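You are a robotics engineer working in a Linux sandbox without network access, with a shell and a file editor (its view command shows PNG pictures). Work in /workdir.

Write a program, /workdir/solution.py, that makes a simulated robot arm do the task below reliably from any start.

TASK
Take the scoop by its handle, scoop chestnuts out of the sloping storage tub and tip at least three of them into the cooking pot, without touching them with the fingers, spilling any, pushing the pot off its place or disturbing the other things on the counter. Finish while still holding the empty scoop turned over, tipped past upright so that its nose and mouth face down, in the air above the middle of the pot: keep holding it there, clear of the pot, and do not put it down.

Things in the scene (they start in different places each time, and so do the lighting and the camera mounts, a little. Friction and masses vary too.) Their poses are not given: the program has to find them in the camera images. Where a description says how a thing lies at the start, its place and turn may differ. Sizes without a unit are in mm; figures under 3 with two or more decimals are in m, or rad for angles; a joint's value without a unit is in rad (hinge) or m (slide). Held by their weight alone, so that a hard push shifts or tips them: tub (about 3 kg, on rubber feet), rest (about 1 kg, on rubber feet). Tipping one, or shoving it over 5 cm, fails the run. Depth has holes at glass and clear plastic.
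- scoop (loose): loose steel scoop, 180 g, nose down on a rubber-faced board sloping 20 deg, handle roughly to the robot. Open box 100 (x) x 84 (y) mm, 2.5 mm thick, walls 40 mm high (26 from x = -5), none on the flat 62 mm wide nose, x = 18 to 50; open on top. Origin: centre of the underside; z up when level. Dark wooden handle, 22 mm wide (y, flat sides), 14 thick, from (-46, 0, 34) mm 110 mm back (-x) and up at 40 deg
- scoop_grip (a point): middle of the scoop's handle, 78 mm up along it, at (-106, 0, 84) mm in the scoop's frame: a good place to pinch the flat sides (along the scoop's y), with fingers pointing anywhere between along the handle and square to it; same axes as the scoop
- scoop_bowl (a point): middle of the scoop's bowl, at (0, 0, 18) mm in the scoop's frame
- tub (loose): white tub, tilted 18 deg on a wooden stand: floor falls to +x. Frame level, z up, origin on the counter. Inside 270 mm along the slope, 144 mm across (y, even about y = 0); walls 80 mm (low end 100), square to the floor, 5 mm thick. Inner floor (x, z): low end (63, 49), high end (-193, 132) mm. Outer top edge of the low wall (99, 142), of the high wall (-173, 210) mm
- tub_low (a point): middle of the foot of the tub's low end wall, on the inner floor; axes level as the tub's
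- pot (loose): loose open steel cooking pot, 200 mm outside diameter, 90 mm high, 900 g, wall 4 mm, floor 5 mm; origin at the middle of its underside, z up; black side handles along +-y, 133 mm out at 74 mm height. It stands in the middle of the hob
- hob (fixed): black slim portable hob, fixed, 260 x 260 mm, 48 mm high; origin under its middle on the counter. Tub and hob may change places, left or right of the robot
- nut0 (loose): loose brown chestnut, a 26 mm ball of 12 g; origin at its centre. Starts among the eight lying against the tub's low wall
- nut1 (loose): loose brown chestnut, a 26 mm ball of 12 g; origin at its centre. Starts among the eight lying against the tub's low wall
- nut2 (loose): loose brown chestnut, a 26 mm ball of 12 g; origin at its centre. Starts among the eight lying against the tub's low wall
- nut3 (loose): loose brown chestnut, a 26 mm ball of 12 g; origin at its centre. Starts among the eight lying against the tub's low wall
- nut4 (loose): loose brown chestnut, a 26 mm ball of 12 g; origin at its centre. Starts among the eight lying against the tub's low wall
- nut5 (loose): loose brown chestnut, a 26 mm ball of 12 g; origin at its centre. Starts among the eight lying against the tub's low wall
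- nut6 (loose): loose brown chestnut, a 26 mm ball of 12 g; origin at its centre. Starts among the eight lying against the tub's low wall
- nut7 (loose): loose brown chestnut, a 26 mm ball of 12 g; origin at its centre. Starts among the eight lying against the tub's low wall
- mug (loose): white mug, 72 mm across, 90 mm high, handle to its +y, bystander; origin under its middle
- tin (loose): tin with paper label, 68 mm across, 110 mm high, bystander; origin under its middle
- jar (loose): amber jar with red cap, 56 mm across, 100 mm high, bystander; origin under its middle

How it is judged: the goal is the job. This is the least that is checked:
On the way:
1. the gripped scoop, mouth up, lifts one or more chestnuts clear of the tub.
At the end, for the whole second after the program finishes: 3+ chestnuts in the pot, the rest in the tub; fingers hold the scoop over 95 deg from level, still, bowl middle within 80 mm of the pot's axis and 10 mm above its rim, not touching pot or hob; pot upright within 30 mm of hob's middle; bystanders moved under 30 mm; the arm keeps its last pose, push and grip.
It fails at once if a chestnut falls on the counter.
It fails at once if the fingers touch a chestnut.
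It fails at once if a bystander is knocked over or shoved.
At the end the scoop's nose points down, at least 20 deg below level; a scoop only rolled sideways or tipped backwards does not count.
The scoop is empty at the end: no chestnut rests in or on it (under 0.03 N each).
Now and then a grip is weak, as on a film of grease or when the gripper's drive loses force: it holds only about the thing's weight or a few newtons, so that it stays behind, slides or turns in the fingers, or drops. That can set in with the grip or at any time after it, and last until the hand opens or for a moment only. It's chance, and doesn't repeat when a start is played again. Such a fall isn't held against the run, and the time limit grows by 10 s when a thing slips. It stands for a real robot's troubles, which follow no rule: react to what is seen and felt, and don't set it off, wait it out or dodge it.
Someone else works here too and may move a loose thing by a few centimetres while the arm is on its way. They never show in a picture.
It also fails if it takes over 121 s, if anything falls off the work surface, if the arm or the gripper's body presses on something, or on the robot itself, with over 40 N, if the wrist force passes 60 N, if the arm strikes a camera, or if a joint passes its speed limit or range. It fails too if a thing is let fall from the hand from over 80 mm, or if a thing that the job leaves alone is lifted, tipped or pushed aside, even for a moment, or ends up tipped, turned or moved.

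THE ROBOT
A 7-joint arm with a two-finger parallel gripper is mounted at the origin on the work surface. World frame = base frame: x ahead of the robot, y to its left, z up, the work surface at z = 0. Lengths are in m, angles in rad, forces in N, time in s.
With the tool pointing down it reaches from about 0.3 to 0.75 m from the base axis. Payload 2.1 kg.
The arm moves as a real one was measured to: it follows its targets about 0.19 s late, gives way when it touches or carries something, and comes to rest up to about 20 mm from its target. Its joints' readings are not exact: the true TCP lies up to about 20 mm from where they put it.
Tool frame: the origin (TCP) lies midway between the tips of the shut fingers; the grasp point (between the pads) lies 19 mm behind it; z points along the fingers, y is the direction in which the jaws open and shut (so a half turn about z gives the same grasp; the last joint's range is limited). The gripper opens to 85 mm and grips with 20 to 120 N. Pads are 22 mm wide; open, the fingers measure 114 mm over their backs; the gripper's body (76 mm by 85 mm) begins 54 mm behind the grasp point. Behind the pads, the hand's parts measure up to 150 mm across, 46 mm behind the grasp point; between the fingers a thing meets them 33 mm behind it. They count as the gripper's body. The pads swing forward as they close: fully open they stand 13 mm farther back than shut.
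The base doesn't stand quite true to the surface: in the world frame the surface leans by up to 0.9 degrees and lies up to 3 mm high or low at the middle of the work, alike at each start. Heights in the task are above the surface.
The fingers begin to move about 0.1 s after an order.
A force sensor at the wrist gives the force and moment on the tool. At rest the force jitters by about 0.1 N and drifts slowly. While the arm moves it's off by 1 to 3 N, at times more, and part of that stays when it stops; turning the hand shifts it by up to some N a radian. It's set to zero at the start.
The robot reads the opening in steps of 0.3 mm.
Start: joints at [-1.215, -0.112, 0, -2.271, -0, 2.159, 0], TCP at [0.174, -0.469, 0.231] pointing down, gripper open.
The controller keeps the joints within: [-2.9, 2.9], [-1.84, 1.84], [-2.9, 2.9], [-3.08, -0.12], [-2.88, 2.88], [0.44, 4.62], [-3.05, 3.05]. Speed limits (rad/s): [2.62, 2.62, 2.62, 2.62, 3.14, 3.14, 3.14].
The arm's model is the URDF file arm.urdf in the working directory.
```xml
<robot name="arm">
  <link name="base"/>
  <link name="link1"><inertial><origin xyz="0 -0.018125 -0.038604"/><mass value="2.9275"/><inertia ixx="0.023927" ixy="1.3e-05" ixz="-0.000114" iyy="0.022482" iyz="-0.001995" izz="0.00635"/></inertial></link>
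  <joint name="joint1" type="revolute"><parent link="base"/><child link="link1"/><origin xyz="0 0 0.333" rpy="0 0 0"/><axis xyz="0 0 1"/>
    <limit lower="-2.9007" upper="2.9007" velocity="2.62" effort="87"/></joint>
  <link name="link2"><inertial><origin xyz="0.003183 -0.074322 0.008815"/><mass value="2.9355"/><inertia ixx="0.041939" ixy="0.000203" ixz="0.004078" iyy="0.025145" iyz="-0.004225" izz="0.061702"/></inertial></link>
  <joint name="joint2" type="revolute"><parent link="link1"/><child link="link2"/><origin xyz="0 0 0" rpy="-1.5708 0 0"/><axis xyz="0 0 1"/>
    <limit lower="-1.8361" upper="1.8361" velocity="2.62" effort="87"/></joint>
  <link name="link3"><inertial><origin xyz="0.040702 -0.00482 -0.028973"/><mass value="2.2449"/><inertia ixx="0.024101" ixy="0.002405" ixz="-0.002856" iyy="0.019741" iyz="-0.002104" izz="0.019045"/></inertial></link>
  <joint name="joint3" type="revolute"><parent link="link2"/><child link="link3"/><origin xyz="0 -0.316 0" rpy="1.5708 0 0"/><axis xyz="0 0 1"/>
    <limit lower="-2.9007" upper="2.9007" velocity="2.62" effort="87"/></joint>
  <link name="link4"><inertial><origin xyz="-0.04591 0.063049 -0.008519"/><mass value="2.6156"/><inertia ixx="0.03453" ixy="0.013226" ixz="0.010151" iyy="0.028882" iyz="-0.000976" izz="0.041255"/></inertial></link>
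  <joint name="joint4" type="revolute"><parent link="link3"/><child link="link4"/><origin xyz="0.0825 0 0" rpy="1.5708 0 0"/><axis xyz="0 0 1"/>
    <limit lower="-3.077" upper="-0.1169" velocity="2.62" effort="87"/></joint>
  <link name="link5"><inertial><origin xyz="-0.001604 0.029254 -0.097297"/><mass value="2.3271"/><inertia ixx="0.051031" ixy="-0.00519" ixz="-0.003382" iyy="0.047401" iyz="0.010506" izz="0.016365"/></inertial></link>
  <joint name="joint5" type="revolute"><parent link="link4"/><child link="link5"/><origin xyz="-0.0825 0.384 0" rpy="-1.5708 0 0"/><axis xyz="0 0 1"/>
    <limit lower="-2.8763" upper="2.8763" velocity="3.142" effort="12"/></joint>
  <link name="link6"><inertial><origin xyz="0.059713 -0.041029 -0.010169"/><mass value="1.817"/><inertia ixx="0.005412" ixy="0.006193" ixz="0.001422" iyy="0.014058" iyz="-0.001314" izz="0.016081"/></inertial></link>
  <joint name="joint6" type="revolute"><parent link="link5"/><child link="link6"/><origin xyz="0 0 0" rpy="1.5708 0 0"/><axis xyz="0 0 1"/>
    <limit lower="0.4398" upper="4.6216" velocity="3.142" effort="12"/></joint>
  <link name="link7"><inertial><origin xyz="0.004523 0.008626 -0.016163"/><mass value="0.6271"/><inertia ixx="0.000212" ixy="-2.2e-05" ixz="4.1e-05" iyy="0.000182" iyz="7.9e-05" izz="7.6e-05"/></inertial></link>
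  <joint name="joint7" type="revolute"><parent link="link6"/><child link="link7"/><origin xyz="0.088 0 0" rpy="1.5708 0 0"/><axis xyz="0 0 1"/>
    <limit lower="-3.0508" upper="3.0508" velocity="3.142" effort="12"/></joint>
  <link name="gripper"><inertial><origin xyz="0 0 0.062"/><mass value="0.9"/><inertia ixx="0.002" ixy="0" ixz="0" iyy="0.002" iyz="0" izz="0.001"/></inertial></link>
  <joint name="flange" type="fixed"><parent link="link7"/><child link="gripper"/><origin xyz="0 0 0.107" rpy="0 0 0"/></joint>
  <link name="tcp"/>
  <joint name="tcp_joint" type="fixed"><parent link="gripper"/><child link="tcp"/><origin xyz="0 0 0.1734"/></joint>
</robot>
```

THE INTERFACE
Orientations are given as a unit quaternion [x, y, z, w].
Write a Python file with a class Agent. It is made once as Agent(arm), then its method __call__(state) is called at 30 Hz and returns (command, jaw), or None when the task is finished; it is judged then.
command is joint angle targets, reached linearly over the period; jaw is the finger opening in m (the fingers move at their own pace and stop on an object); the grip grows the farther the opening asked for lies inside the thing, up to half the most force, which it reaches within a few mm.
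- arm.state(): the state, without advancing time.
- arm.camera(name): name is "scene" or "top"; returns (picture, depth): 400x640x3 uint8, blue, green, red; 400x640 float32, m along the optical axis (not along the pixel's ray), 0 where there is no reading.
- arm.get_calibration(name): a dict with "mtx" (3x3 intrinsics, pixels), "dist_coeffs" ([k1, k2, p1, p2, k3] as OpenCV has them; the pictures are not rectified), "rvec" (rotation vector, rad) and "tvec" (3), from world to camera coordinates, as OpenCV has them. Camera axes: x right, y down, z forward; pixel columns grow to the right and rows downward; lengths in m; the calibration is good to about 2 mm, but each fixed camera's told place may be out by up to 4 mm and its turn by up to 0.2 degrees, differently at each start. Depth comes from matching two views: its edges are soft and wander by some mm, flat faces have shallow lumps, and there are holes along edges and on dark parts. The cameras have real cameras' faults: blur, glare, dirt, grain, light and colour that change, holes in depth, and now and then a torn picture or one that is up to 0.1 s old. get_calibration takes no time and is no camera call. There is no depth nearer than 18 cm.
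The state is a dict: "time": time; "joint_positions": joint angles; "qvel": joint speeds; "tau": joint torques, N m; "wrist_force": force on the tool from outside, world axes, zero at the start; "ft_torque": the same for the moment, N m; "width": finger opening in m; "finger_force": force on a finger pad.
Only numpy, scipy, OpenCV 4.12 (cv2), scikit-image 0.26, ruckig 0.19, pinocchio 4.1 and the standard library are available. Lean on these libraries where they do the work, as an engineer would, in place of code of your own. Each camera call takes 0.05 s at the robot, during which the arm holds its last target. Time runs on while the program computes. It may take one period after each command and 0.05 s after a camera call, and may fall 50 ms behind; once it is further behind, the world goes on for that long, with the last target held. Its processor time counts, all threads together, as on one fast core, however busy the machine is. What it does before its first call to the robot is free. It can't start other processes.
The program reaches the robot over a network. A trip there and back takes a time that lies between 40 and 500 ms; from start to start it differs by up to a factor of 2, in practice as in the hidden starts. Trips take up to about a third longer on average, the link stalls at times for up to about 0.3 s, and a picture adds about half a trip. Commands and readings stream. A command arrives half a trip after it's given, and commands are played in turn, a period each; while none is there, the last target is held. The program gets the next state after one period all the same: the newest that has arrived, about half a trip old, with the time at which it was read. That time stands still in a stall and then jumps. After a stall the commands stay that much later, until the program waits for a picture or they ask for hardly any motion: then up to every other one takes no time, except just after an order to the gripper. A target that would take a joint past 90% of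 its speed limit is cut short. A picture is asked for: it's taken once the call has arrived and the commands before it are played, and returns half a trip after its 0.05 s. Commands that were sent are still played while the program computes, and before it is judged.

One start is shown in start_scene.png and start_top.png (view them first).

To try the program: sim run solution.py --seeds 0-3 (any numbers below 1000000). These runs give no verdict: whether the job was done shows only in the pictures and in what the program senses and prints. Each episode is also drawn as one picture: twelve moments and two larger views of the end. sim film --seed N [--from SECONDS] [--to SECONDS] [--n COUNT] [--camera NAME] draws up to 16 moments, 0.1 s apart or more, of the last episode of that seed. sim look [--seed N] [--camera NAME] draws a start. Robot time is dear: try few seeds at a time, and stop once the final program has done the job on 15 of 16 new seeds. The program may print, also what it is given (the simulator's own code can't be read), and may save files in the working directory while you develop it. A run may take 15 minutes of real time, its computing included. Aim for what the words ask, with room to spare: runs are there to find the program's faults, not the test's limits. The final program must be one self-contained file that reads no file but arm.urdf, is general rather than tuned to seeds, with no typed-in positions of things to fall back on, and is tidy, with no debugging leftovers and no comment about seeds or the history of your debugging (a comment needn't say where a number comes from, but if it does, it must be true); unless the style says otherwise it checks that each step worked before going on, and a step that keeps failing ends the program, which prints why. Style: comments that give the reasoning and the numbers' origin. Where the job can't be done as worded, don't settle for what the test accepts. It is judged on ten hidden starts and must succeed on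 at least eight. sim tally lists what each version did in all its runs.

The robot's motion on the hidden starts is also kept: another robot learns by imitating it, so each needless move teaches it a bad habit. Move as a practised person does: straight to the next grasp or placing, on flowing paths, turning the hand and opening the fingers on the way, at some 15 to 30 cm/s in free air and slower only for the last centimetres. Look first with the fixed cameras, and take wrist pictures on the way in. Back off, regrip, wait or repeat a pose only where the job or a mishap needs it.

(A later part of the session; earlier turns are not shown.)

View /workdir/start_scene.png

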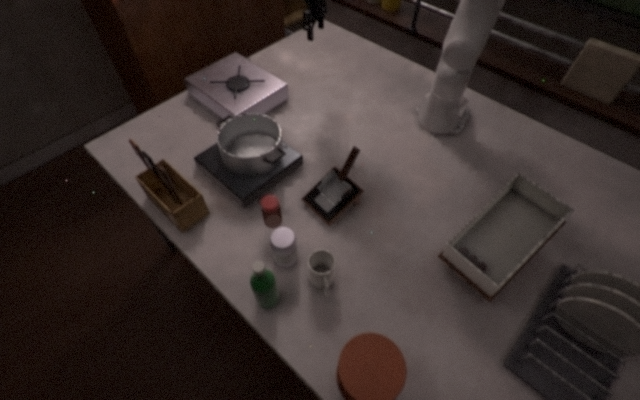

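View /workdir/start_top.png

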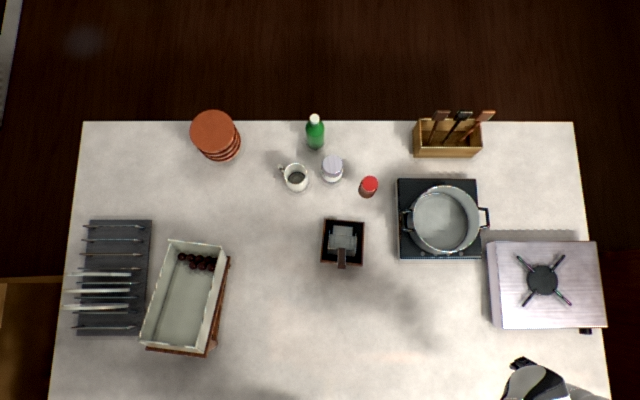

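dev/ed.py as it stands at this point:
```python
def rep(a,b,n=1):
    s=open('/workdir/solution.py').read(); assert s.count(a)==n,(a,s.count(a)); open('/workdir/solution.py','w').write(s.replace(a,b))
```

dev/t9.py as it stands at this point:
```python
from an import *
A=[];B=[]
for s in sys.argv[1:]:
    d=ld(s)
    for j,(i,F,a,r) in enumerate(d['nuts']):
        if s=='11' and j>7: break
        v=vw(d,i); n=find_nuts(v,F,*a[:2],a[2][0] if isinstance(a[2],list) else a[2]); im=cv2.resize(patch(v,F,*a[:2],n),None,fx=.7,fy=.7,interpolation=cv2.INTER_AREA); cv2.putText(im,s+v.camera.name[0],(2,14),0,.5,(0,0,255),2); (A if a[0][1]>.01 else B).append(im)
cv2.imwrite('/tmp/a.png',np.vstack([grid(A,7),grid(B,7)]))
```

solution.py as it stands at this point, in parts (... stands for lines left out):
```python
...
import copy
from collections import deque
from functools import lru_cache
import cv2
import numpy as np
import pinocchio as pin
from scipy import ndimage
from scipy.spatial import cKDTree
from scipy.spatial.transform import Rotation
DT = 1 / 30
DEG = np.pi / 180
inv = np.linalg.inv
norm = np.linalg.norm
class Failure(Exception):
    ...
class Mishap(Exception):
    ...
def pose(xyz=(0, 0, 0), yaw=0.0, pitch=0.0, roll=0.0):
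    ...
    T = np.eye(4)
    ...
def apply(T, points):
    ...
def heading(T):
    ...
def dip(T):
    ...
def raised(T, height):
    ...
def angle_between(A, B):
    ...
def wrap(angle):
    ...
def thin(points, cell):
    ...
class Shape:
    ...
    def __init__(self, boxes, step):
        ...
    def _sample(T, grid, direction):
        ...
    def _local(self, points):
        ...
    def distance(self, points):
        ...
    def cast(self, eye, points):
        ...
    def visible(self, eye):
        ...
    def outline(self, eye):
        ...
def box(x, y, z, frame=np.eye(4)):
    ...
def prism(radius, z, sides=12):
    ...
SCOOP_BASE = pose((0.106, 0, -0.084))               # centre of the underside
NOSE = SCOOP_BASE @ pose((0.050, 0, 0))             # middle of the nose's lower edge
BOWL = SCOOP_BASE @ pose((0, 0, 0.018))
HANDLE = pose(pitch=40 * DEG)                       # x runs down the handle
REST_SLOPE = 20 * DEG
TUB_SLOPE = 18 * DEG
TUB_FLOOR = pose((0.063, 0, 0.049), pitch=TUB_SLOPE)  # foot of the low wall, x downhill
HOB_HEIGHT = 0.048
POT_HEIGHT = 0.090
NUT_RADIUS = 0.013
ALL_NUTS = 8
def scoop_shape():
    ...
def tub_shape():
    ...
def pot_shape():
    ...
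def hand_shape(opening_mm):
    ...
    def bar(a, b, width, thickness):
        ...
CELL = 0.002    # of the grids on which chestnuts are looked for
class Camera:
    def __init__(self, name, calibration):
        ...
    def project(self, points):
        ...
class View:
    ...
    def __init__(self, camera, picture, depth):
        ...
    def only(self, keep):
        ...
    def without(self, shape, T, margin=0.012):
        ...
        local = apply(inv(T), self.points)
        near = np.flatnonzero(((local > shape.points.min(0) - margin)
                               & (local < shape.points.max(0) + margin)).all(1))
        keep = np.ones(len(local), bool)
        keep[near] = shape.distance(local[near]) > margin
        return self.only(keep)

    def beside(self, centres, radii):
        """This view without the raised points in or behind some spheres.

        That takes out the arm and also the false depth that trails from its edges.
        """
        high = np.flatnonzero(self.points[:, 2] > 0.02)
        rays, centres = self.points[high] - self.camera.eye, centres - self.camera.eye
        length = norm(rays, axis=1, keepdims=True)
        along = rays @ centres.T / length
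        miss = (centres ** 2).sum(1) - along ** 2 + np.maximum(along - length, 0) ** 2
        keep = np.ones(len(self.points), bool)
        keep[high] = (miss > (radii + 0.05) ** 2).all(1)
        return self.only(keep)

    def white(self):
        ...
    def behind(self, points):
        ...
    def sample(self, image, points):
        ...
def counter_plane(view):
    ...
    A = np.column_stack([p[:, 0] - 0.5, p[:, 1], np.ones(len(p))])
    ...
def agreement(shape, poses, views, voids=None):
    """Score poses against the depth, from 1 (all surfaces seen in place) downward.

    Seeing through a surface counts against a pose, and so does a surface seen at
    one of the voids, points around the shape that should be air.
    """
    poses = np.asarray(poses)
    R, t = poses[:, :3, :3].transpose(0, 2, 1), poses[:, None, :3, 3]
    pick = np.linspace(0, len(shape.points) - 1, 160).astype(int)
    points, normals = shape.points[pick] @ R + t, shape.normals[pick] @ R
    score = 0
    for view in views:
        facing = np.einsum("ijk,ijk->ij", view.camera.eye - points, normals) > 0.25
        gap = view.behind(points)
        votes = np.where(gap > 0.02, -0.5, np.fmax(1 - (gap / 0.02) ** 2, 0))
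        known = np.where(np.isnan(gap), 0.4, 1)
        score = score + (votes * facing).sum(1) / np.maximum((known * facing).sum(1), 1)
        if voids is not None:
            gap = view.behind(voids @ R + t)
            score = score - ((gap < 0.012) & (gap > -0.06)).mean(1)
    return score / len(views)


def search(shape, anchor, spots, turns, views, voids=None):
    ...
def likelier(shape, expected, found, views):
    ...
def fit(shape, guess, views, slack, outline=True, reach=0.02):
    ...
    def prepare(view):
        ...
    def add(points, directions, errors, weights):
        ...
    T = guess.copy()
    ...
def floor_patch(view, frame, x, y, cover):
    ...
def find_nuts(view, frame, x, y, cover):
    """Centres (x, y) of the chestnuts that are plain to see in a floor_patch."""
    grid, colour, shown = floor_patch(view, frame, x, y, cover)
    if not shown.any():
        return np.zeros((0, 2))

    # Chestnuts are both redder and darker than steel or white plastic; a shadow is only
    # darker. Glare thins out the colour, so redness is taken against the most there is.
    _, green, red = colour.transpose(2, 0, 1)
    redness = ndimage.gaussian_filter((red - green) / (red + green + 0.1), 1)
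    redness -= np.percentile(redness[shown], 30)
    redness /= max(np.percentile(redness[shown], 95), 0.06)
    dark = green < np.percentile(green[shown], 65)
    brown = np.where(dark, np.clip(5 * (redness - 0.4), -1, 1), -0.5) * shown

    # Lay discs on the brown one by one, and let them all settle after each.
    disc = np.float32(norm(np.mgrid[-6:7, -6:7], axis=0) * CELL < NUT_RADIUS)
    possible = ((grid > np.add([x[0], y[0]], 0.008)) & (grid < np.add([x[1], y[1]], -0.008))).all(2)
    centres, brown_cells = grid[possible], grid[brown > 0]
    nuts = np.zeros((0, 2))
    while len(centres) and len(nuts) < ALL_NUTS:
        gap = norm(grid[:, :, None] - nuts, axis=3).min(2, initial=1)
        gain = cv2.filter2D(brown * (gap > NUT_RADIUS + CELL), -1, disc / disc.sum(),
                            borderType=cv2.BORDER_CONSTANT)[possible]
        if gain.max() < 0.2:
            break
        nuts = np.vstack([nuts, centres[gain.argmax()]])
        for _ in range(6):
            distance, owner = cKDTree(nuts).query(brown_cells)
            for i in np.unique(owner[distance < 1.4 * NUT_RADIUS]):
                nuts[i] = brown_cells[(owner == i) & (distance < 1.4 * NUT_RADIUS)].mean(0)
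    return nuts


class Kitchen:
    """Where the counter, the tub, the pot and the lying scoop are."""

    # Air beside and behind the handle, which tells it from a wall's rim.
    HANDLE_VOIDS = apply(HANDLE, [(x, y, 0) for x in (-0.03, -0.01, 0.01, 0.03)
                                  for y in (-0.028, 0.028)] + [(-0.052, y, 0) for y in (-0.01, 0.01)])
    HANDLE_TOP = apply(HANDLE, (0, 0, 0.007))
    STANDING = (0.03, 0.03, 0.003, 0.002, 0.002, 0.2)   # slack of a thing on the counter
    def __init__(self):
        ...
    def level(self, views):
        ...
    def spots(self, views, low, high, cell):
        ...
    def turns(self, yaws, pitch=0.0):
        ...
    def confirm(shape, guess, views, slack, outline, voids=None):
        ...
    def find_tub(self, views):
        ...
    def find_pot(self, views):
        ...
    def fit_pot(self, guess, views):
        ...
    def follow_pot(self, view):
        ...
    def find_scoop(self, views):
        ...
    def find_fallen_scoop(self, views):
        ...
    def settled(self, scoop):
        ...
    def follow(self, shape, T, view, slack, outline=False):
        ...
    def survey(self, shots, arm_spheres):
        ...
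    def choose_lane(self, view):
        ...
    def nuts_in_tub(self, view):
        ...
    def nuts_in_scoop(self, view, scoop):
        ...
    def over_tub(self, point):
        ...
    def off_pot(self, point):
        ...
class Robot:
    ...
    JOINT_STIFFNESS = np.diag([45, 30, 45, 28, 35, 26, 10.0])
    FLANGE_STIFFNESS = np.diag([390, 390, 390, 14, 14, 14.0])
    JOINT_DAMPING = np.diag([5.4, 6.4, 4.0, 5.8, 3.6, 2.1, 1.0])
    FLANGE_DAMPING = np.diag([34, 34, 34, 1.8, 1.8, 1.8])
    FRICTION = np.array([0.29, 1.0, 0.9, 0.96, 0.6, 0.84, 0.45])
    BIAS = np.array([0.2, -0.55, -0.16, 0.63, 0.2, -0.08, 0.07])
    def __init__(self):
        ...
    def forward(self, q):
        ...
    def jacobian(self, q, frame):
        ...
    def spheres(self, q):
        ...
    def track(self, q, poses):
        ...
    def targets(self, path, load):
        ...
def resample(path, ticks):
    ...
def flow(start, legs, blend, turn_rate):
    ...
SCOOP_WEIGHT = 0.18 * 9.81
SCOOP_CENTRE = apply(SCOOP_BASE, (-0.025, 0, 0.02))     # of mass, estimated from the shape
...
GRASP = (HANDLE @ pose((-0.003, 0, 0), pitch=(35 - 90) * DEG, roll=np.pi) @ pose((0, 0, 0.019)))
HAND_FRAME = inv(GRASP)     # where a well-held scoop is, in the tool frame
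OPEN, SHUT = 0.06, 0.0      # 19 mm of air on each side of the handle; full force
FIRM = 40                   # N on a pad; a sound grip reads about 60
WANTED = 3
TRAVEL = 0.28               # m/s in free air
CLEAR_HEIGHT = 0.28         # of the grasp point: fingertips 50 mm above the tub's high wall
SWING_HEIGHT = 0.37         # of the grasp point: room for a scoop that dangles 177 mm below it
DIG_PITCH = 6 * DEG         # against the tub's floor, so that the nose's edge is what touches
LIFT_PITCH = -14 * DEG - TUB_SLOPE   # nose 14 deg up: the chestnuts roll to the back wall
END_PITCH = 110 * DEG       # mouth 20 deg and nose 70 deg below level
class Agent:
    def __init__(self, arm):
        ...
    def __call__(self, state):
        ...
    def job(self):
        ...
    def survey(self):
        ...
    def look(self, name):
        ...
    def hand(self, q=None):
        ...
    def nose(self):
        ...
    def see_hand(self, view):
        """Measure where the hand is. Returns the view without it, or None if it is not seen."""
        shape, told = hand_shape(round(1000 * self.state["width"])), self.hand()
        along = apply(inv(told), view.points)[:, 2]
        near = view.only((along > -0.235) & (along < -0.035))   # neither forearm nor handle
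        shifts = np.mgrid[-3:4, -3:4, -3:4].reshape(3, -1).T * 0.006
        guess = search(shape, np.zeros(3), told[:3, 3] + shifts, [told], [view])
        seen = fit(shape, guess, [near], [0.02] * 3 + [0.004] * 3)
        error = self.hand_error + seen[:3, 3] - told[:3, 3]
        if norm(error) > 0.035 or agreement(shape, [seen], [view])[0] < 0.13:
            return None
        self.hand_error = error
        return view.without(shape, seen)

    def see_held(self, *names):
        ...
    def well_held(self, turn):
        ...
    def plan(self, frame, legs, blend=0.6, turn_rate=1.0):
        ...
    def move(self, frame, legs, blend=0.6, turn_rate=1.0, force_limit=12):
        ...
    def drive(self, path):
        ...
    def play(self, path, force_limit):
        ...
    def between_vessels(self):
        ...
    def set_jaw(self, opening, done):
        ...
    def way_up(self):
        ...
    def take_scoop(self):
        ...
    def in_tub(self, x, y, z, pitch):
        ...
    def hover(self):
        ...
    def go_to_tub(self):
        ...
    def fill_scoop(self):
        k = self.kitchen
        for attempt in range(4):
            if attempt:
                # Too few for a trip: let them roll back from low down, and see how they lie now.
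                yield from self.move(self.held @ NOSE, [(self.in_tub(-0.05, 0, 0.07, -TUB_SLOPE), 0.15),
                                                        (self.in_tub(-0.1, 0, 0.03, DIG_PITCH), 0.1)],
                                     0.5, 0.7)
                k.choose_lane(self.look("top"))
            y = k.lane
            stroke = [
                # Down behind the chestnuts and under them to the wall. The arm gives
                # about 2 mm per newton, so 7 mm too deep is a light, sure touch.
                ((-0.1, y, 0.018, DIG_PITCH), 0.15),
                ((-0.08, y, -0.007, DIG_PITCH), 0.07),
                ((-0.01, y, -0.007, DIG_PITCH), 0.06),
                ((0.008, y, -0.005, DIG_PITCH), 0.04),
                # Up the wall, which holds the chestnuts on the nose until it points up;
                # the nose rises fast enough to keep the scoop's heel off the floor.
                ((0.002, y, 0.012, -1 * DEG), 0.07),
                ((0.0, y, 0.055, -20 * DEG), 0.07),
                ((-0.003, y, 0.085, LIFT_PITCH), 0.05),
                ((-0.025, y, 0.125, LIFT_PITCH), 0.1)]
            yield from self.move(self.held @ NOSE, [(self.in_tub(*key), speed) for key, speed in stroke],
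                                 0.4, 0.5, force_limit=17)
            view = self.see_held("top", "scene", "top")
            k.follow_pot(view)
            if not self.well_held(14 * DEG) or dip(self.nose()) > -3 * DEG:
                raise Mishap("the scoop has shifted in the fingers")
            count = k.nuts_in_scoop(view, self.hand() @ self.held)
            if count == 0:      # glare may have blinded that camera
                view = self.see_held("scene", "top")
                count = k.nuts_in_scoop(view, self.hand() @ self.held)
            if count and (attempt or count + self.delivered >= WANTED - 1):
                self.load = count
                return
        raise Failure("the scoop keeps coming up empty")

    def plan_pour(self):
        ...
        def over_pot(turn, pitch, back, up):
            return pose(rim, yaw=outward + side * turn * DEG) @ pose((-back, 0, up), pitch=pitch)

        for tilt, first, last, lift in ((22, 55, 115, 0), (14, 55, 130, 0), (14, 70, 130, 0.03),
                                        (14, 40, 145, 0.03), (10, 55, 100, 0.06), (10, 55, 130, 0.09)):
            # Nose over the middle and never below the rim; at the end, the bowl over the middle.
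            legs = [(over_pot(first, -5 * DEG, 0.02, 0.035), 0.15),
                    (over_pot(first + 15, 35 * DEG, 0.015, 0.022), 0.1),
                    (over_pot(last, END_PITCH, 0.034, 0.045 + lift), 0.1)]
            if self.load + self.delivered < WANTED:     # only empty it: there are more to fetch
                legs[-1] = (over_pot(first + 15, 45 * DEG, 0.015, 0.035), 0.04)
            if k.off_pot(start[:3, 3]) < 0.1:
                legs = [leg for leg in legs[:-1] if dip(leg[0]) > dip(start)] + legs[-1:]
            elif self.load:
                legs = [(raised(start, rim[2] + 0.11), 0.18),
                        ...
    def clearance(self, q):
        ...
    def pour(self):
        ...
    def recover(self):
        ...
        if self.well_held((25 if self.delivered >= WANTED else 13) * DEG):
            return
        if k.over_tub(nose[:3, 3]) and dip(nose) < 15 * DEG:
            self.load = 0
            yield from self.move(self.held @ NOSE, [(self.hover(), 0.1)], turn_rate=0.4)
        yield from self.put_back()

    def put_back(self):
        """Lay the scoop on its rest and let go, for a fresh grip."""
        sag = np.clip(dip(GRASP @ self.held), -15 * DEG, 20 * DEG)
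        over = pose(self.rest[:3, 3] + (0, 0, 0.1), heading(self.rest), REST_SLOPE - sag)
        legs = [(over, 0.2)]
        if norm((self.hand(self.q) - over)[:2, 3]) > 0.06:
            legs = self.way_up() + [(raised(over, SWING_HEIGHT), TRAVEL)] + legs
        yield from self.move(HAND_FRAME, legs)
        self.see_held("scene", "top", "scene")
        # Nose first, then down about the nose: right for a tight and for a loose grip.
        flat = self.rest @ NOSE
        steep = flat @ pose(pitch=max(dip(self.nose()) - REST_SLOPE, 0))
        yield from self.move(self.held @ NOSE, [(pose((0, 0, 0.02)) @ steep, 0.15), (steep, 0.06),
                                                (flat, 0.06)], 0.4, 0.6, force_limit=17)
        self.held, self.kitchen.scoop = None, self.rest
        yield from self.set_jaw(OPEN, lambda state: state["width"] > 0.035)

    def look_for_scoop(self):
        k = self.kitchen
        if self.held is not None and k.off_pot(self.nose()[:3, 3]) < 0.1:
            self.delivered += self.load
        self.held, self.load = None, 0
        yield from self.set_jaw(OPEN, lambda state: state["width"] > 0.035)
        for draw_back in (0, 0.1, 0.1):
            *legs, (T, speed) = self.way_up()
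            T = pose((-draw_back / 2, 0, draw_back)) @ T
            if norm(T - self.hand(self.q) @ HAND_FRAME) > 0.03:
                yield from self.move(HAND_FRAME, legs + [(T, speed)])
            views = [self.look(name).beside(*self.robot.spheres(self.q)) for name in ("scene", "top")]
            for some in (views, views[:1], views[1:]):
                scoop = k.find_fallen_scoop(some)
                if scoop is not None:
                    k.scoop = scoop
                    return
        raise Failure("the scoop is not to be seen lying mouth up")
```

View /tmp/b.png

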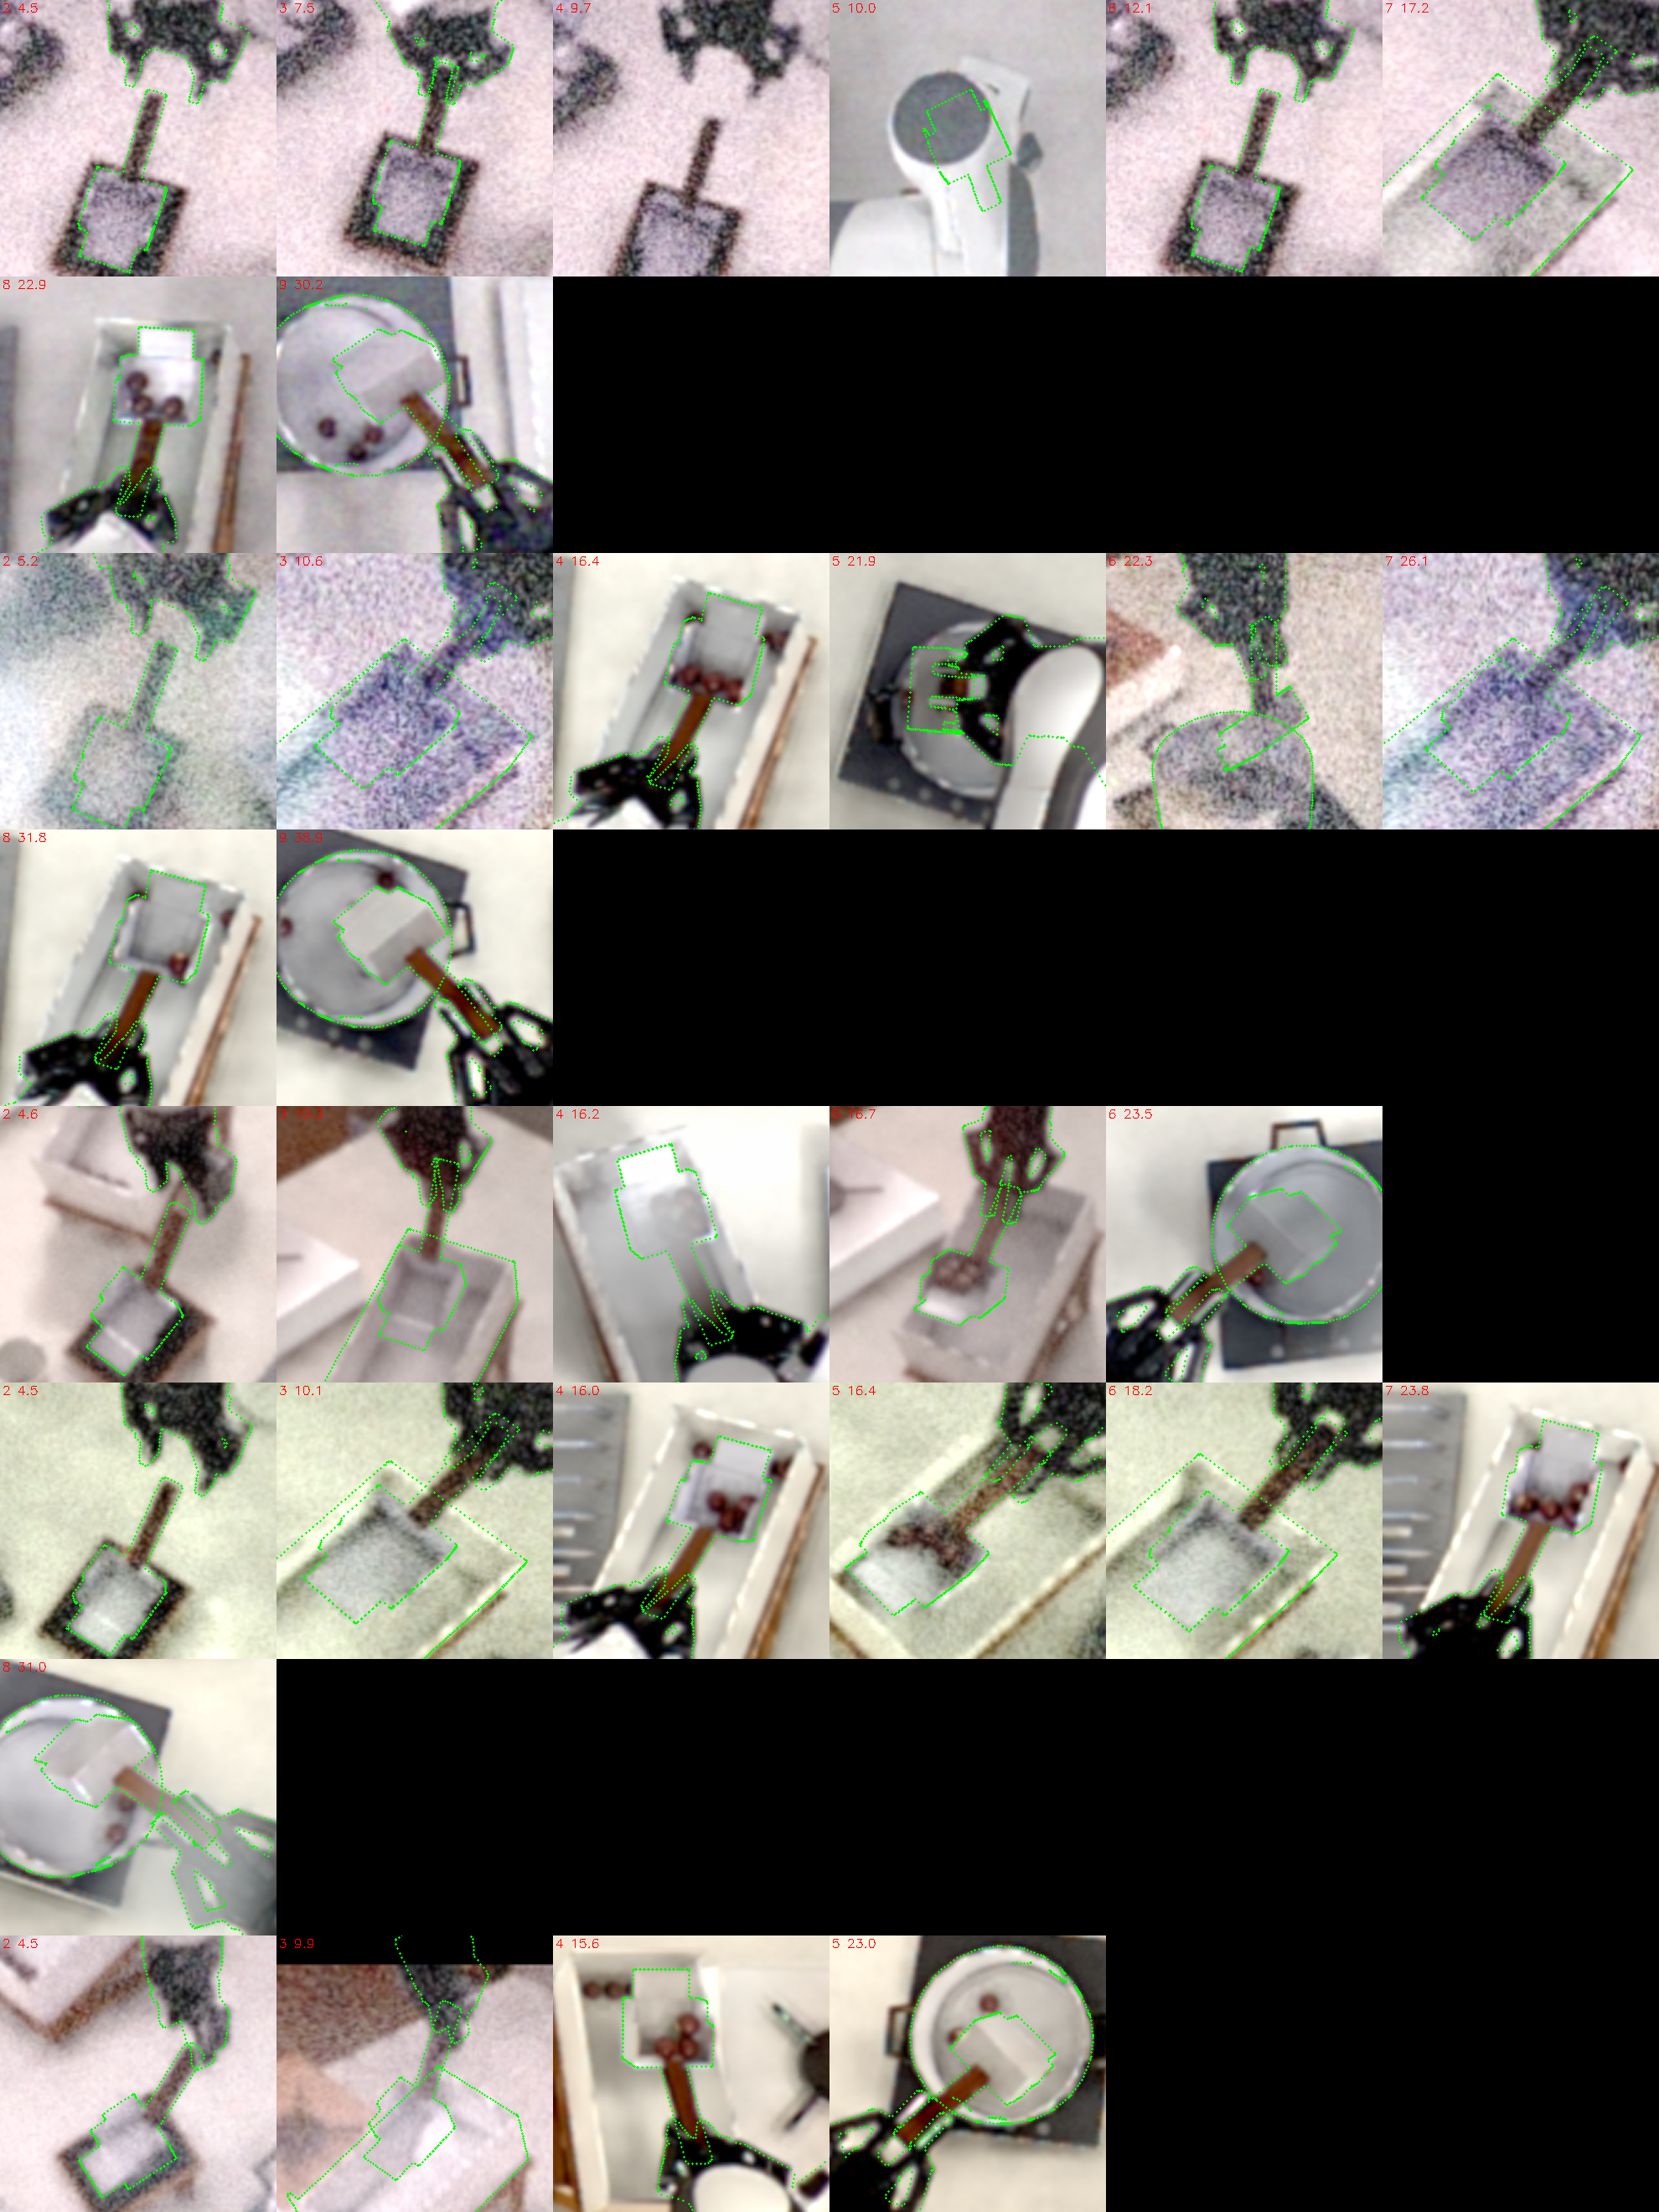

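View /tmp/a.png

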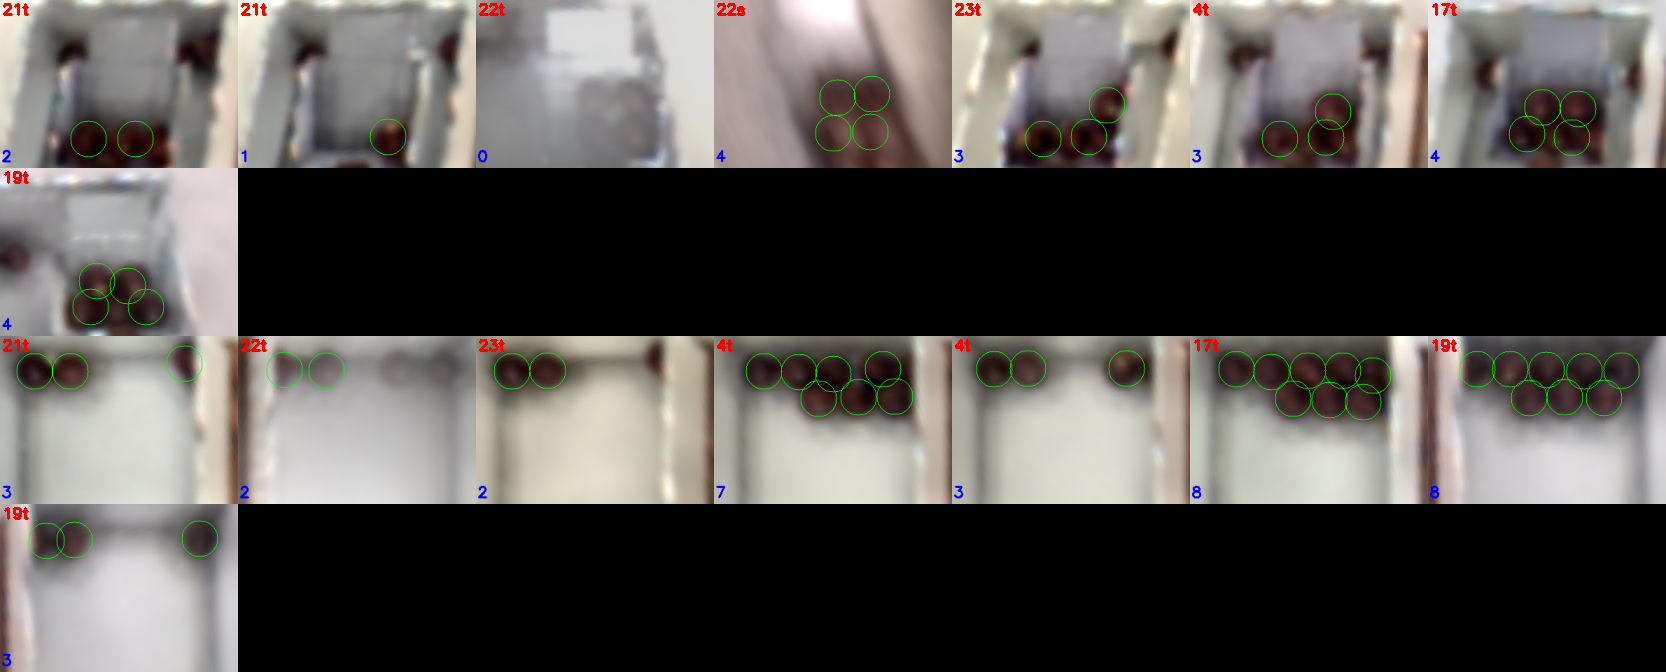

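```bash
cd /workdir/dev; export OMP_NUM_THREADS=1 OPENBLAS_NUM_THREADS=1; cat >> ed.py <<'E'
def cut(a,b): s=open('/workdir/solution.py').read(); i=s.index(a); return s[i:s.index(b,i)] if b else s[i:]
E
python - <<'E'
from ed import *
rep(cut('    # Lay discs on','class Kitchen'),'''    # Lay discs on the brown one by one and let them all settle, for as long as
    # one more explains a good part of a chestnut's area.
    disc = np.float32(norm(np.mgrid[-6:7, -6:7], axis=0) * CELL < NUT_RADIUS)
    possible = ((grid > np.add([x[0], y[0]], 0.008)) & (grid < np.add([x[1], y[1]], -0.008))).all(2)
    cells = grid[brown > 0]
    nuts, left = np.zeros((0, 2)), brown
    while len(nuts) < ALL_NUTS:
        gain = cv2.filter2D(np.maximum(left, 0), -1, disc, borderType=cv2.BORDER_CONSTANT)
        trial = np.vstack([nuts, grid[possible][gain[possible].argmax()]])
        for _ in range(8):
            distance, owner = cKDTree(trial).query(cells)
            near = distance < 1.4 * NUT_RADIUS
            for i in np.unique(owner[near]):
                trial[i] = cells[near & (owner == i)].mean(0)
        uncovered = brown * (norm(grid[:, :, None] - trial, axis=3).min(2) > NUT_RADIUS)
        if (left.sum() - uncovered.sum()) / disc.sum() < 0.22:
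            break
        nuts, left = trial, uncovered
    return nuts


''')
rep('''        along = apply(inv(told), view.points)[:, 2]
''','''        u, v, _ = view.camera.project(apply(told, (0, 0, -0.17)))
        if not (0 < u < 640 and 0 < v < 400):       # the fingers alone are too thin to fit
            return None
        along = apply(inv(told), view.points)[:, 2]
''')
rep("if not self.well_held(14 * DEG) or dip(self.nose()) > -3 * DEG:","if not self.well_held(16 * DEG) or dip(self.nose()) > 0:")
rep('''                legs = [(raised(start, rim[2] + 0.11), 0.18),''','''                nose_up = pose(start[:3, 3], heading(start), LIFT_PITCH + TUB_SLOPE)
                legs = [(raised(nose_up, rim[2] + 0.11), 0.18),''')
rep(cut('    def put_back','    def look_for_scoop'),'''    def put_back(self):
        """Lay the scoop on its rest and let go, for a fresh grip."""
        flat = self.rest @ NOSE
        if norm((self.hand(self.q) - self.rest)[:2, 3]) > 0.08:
            sag = np.clip(dip(GRASP @ self.held), -15 * DEG, 20 * DEG)
            over = pose(self.rest[:3, 3] + (0, 0, 0.1), heading(self.rest), REST_SLOPE - sag)
            yield from self.move(HAND_FRAME, self.way_up() + [(raised(over, SWING_HEIGHT), TRAVEL),
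                                                              (over, 0.2)])
            self.see_held("scene", "top", "scene")
        nose = self.nose()
        if norm((nose - flat)[:3, 3]) > 0.01 or angle_between(nose, flat) > 6 * DEG:
            # Nose first, then down about the nose: right for a tight and for a loose grip.
            steep = flat @ pose(pitch=max(dip(nose) - REST_SLOPE, 0))
            legs = [(pose((0, 0, 0.015)) @ steep, 0.15), (steep, 0.06), (flat, 0.06)]
            yield from self.move(self.held @ NOSE, legs, 0.4, 0.6, force_limit=17)
        self.held, self.kitchen.scoop = None, self.rest
        yield from self.let_go()

    def let_go(self):
        yield from self.set_jaw(OPEN, lambda state: state["width"] > 0.035)

''')
rep('''        self.held, self.load = None, 0
        yield from self.set_jaw(OPEN, lambda state: state["width"] > 0.035)''','''        self.held, self.load = None, 0
        yield from self.let_go()''')
rep("for some in (views, views[:1], views[1:]):\n                scoop = k.find_fallen_scoop(some)","for view in views:\n                scoop = k.find_fallen_scoop([view])")
rep('''            views = [self.look(name).beside(*self.robot.spheres(self.q)) for name in ("scene", "top")]
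            for view in views:
                scoop = k.find_fallen_scoop([view])''','''            for name in ("scene", "top"):
                scoop = k.find_fallen_scoop([self.look(name).beside(*self.robot.spheres(self.q), 0.01)])''')
rep("def beside(self, centres, radii):","def beside(self, centres, radii, margin=0.05):"); rep("(radii + 0.05) ** 2","(radii + margin) ** 2")
E
cd ..; cp solution.py /tmp/sol.py; sed -i 's/^        if (left.sum() - uncovered.sum())/        print("%.2f"%((left.sum() - uncovered.sum()) \/ disc.sum()),end=" ")\n&/; s/^    return nuts$/    print(view.camera.name,"scoop" if x[1]>.01 else "tub"); return nuts/' solution.py; python dev/t9.py $(seq 3 28) | grep scoop; cp /tmp/sol.py solution.py
```

View /tmp/a.png

```text
0.87 0.88 0.52 -0.13 top scoop
0.94 0.68 0.79 0.54 0.00 top scoop
0.96 0.86 0.79 0.67 0.57 0.04 top scoop
0.94 0.87 0.71 0.72 0.05 top scoop
0.94 0.91 0.68 0.82 -0.08 top scoop
0.76 0.54 0.51 0.64 0.49 -0.07 top scoop
0.70 0.84 0.73 0.48 0.41 -0.09 top scoop
0.99 0.91 0.81 0.43 0.76 -0.06 top scoop
-0.45 top scoop
0.95 0.93 0.55 0.58 0.01 scene scoop
0.96 0.77 0.76 -0.10 top scoop
0.88 0.65 0.70 0.32 0.46 -0.13 top scoop
0.99 0.65 0.77 -0.15 top scoop
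0.92 0.81 0.87 0.66 0.01 top scoop
0.96 0.49 0.31 0.60 0.76 -0.13 top scoop
0.99 0.94 0.65 0.68 0.55 -0.07 top scoop
0.92 0.95 0.69 0.69 0.49 -0.00 top scoop
0.98 0.85 0.58 0.16 top scoop
0.91 0.90 0.78 0.59 -0.06 top scoop
0.72 0.63 0.43 -0.58 top scoop
0.68 0.07 top scoop
0.04 top scoop
1.00 0.96 0.86 0.94 0.25 0.22 scene scoop
0.79 0.71 0.42 0.32 -0.06 top scoop
0.96 0.82 0.81 0.05 top scoop
0.78 0.82 0.83 -0.20 top scoop
0.94 0.60 0.69 0.55 -0.13 top scoop
0.93 0.91 0.62 0.62 0.43 -0.03 top scoop
0.96 0.77 0.67 0.72 0.50 0.08 top scoop
```

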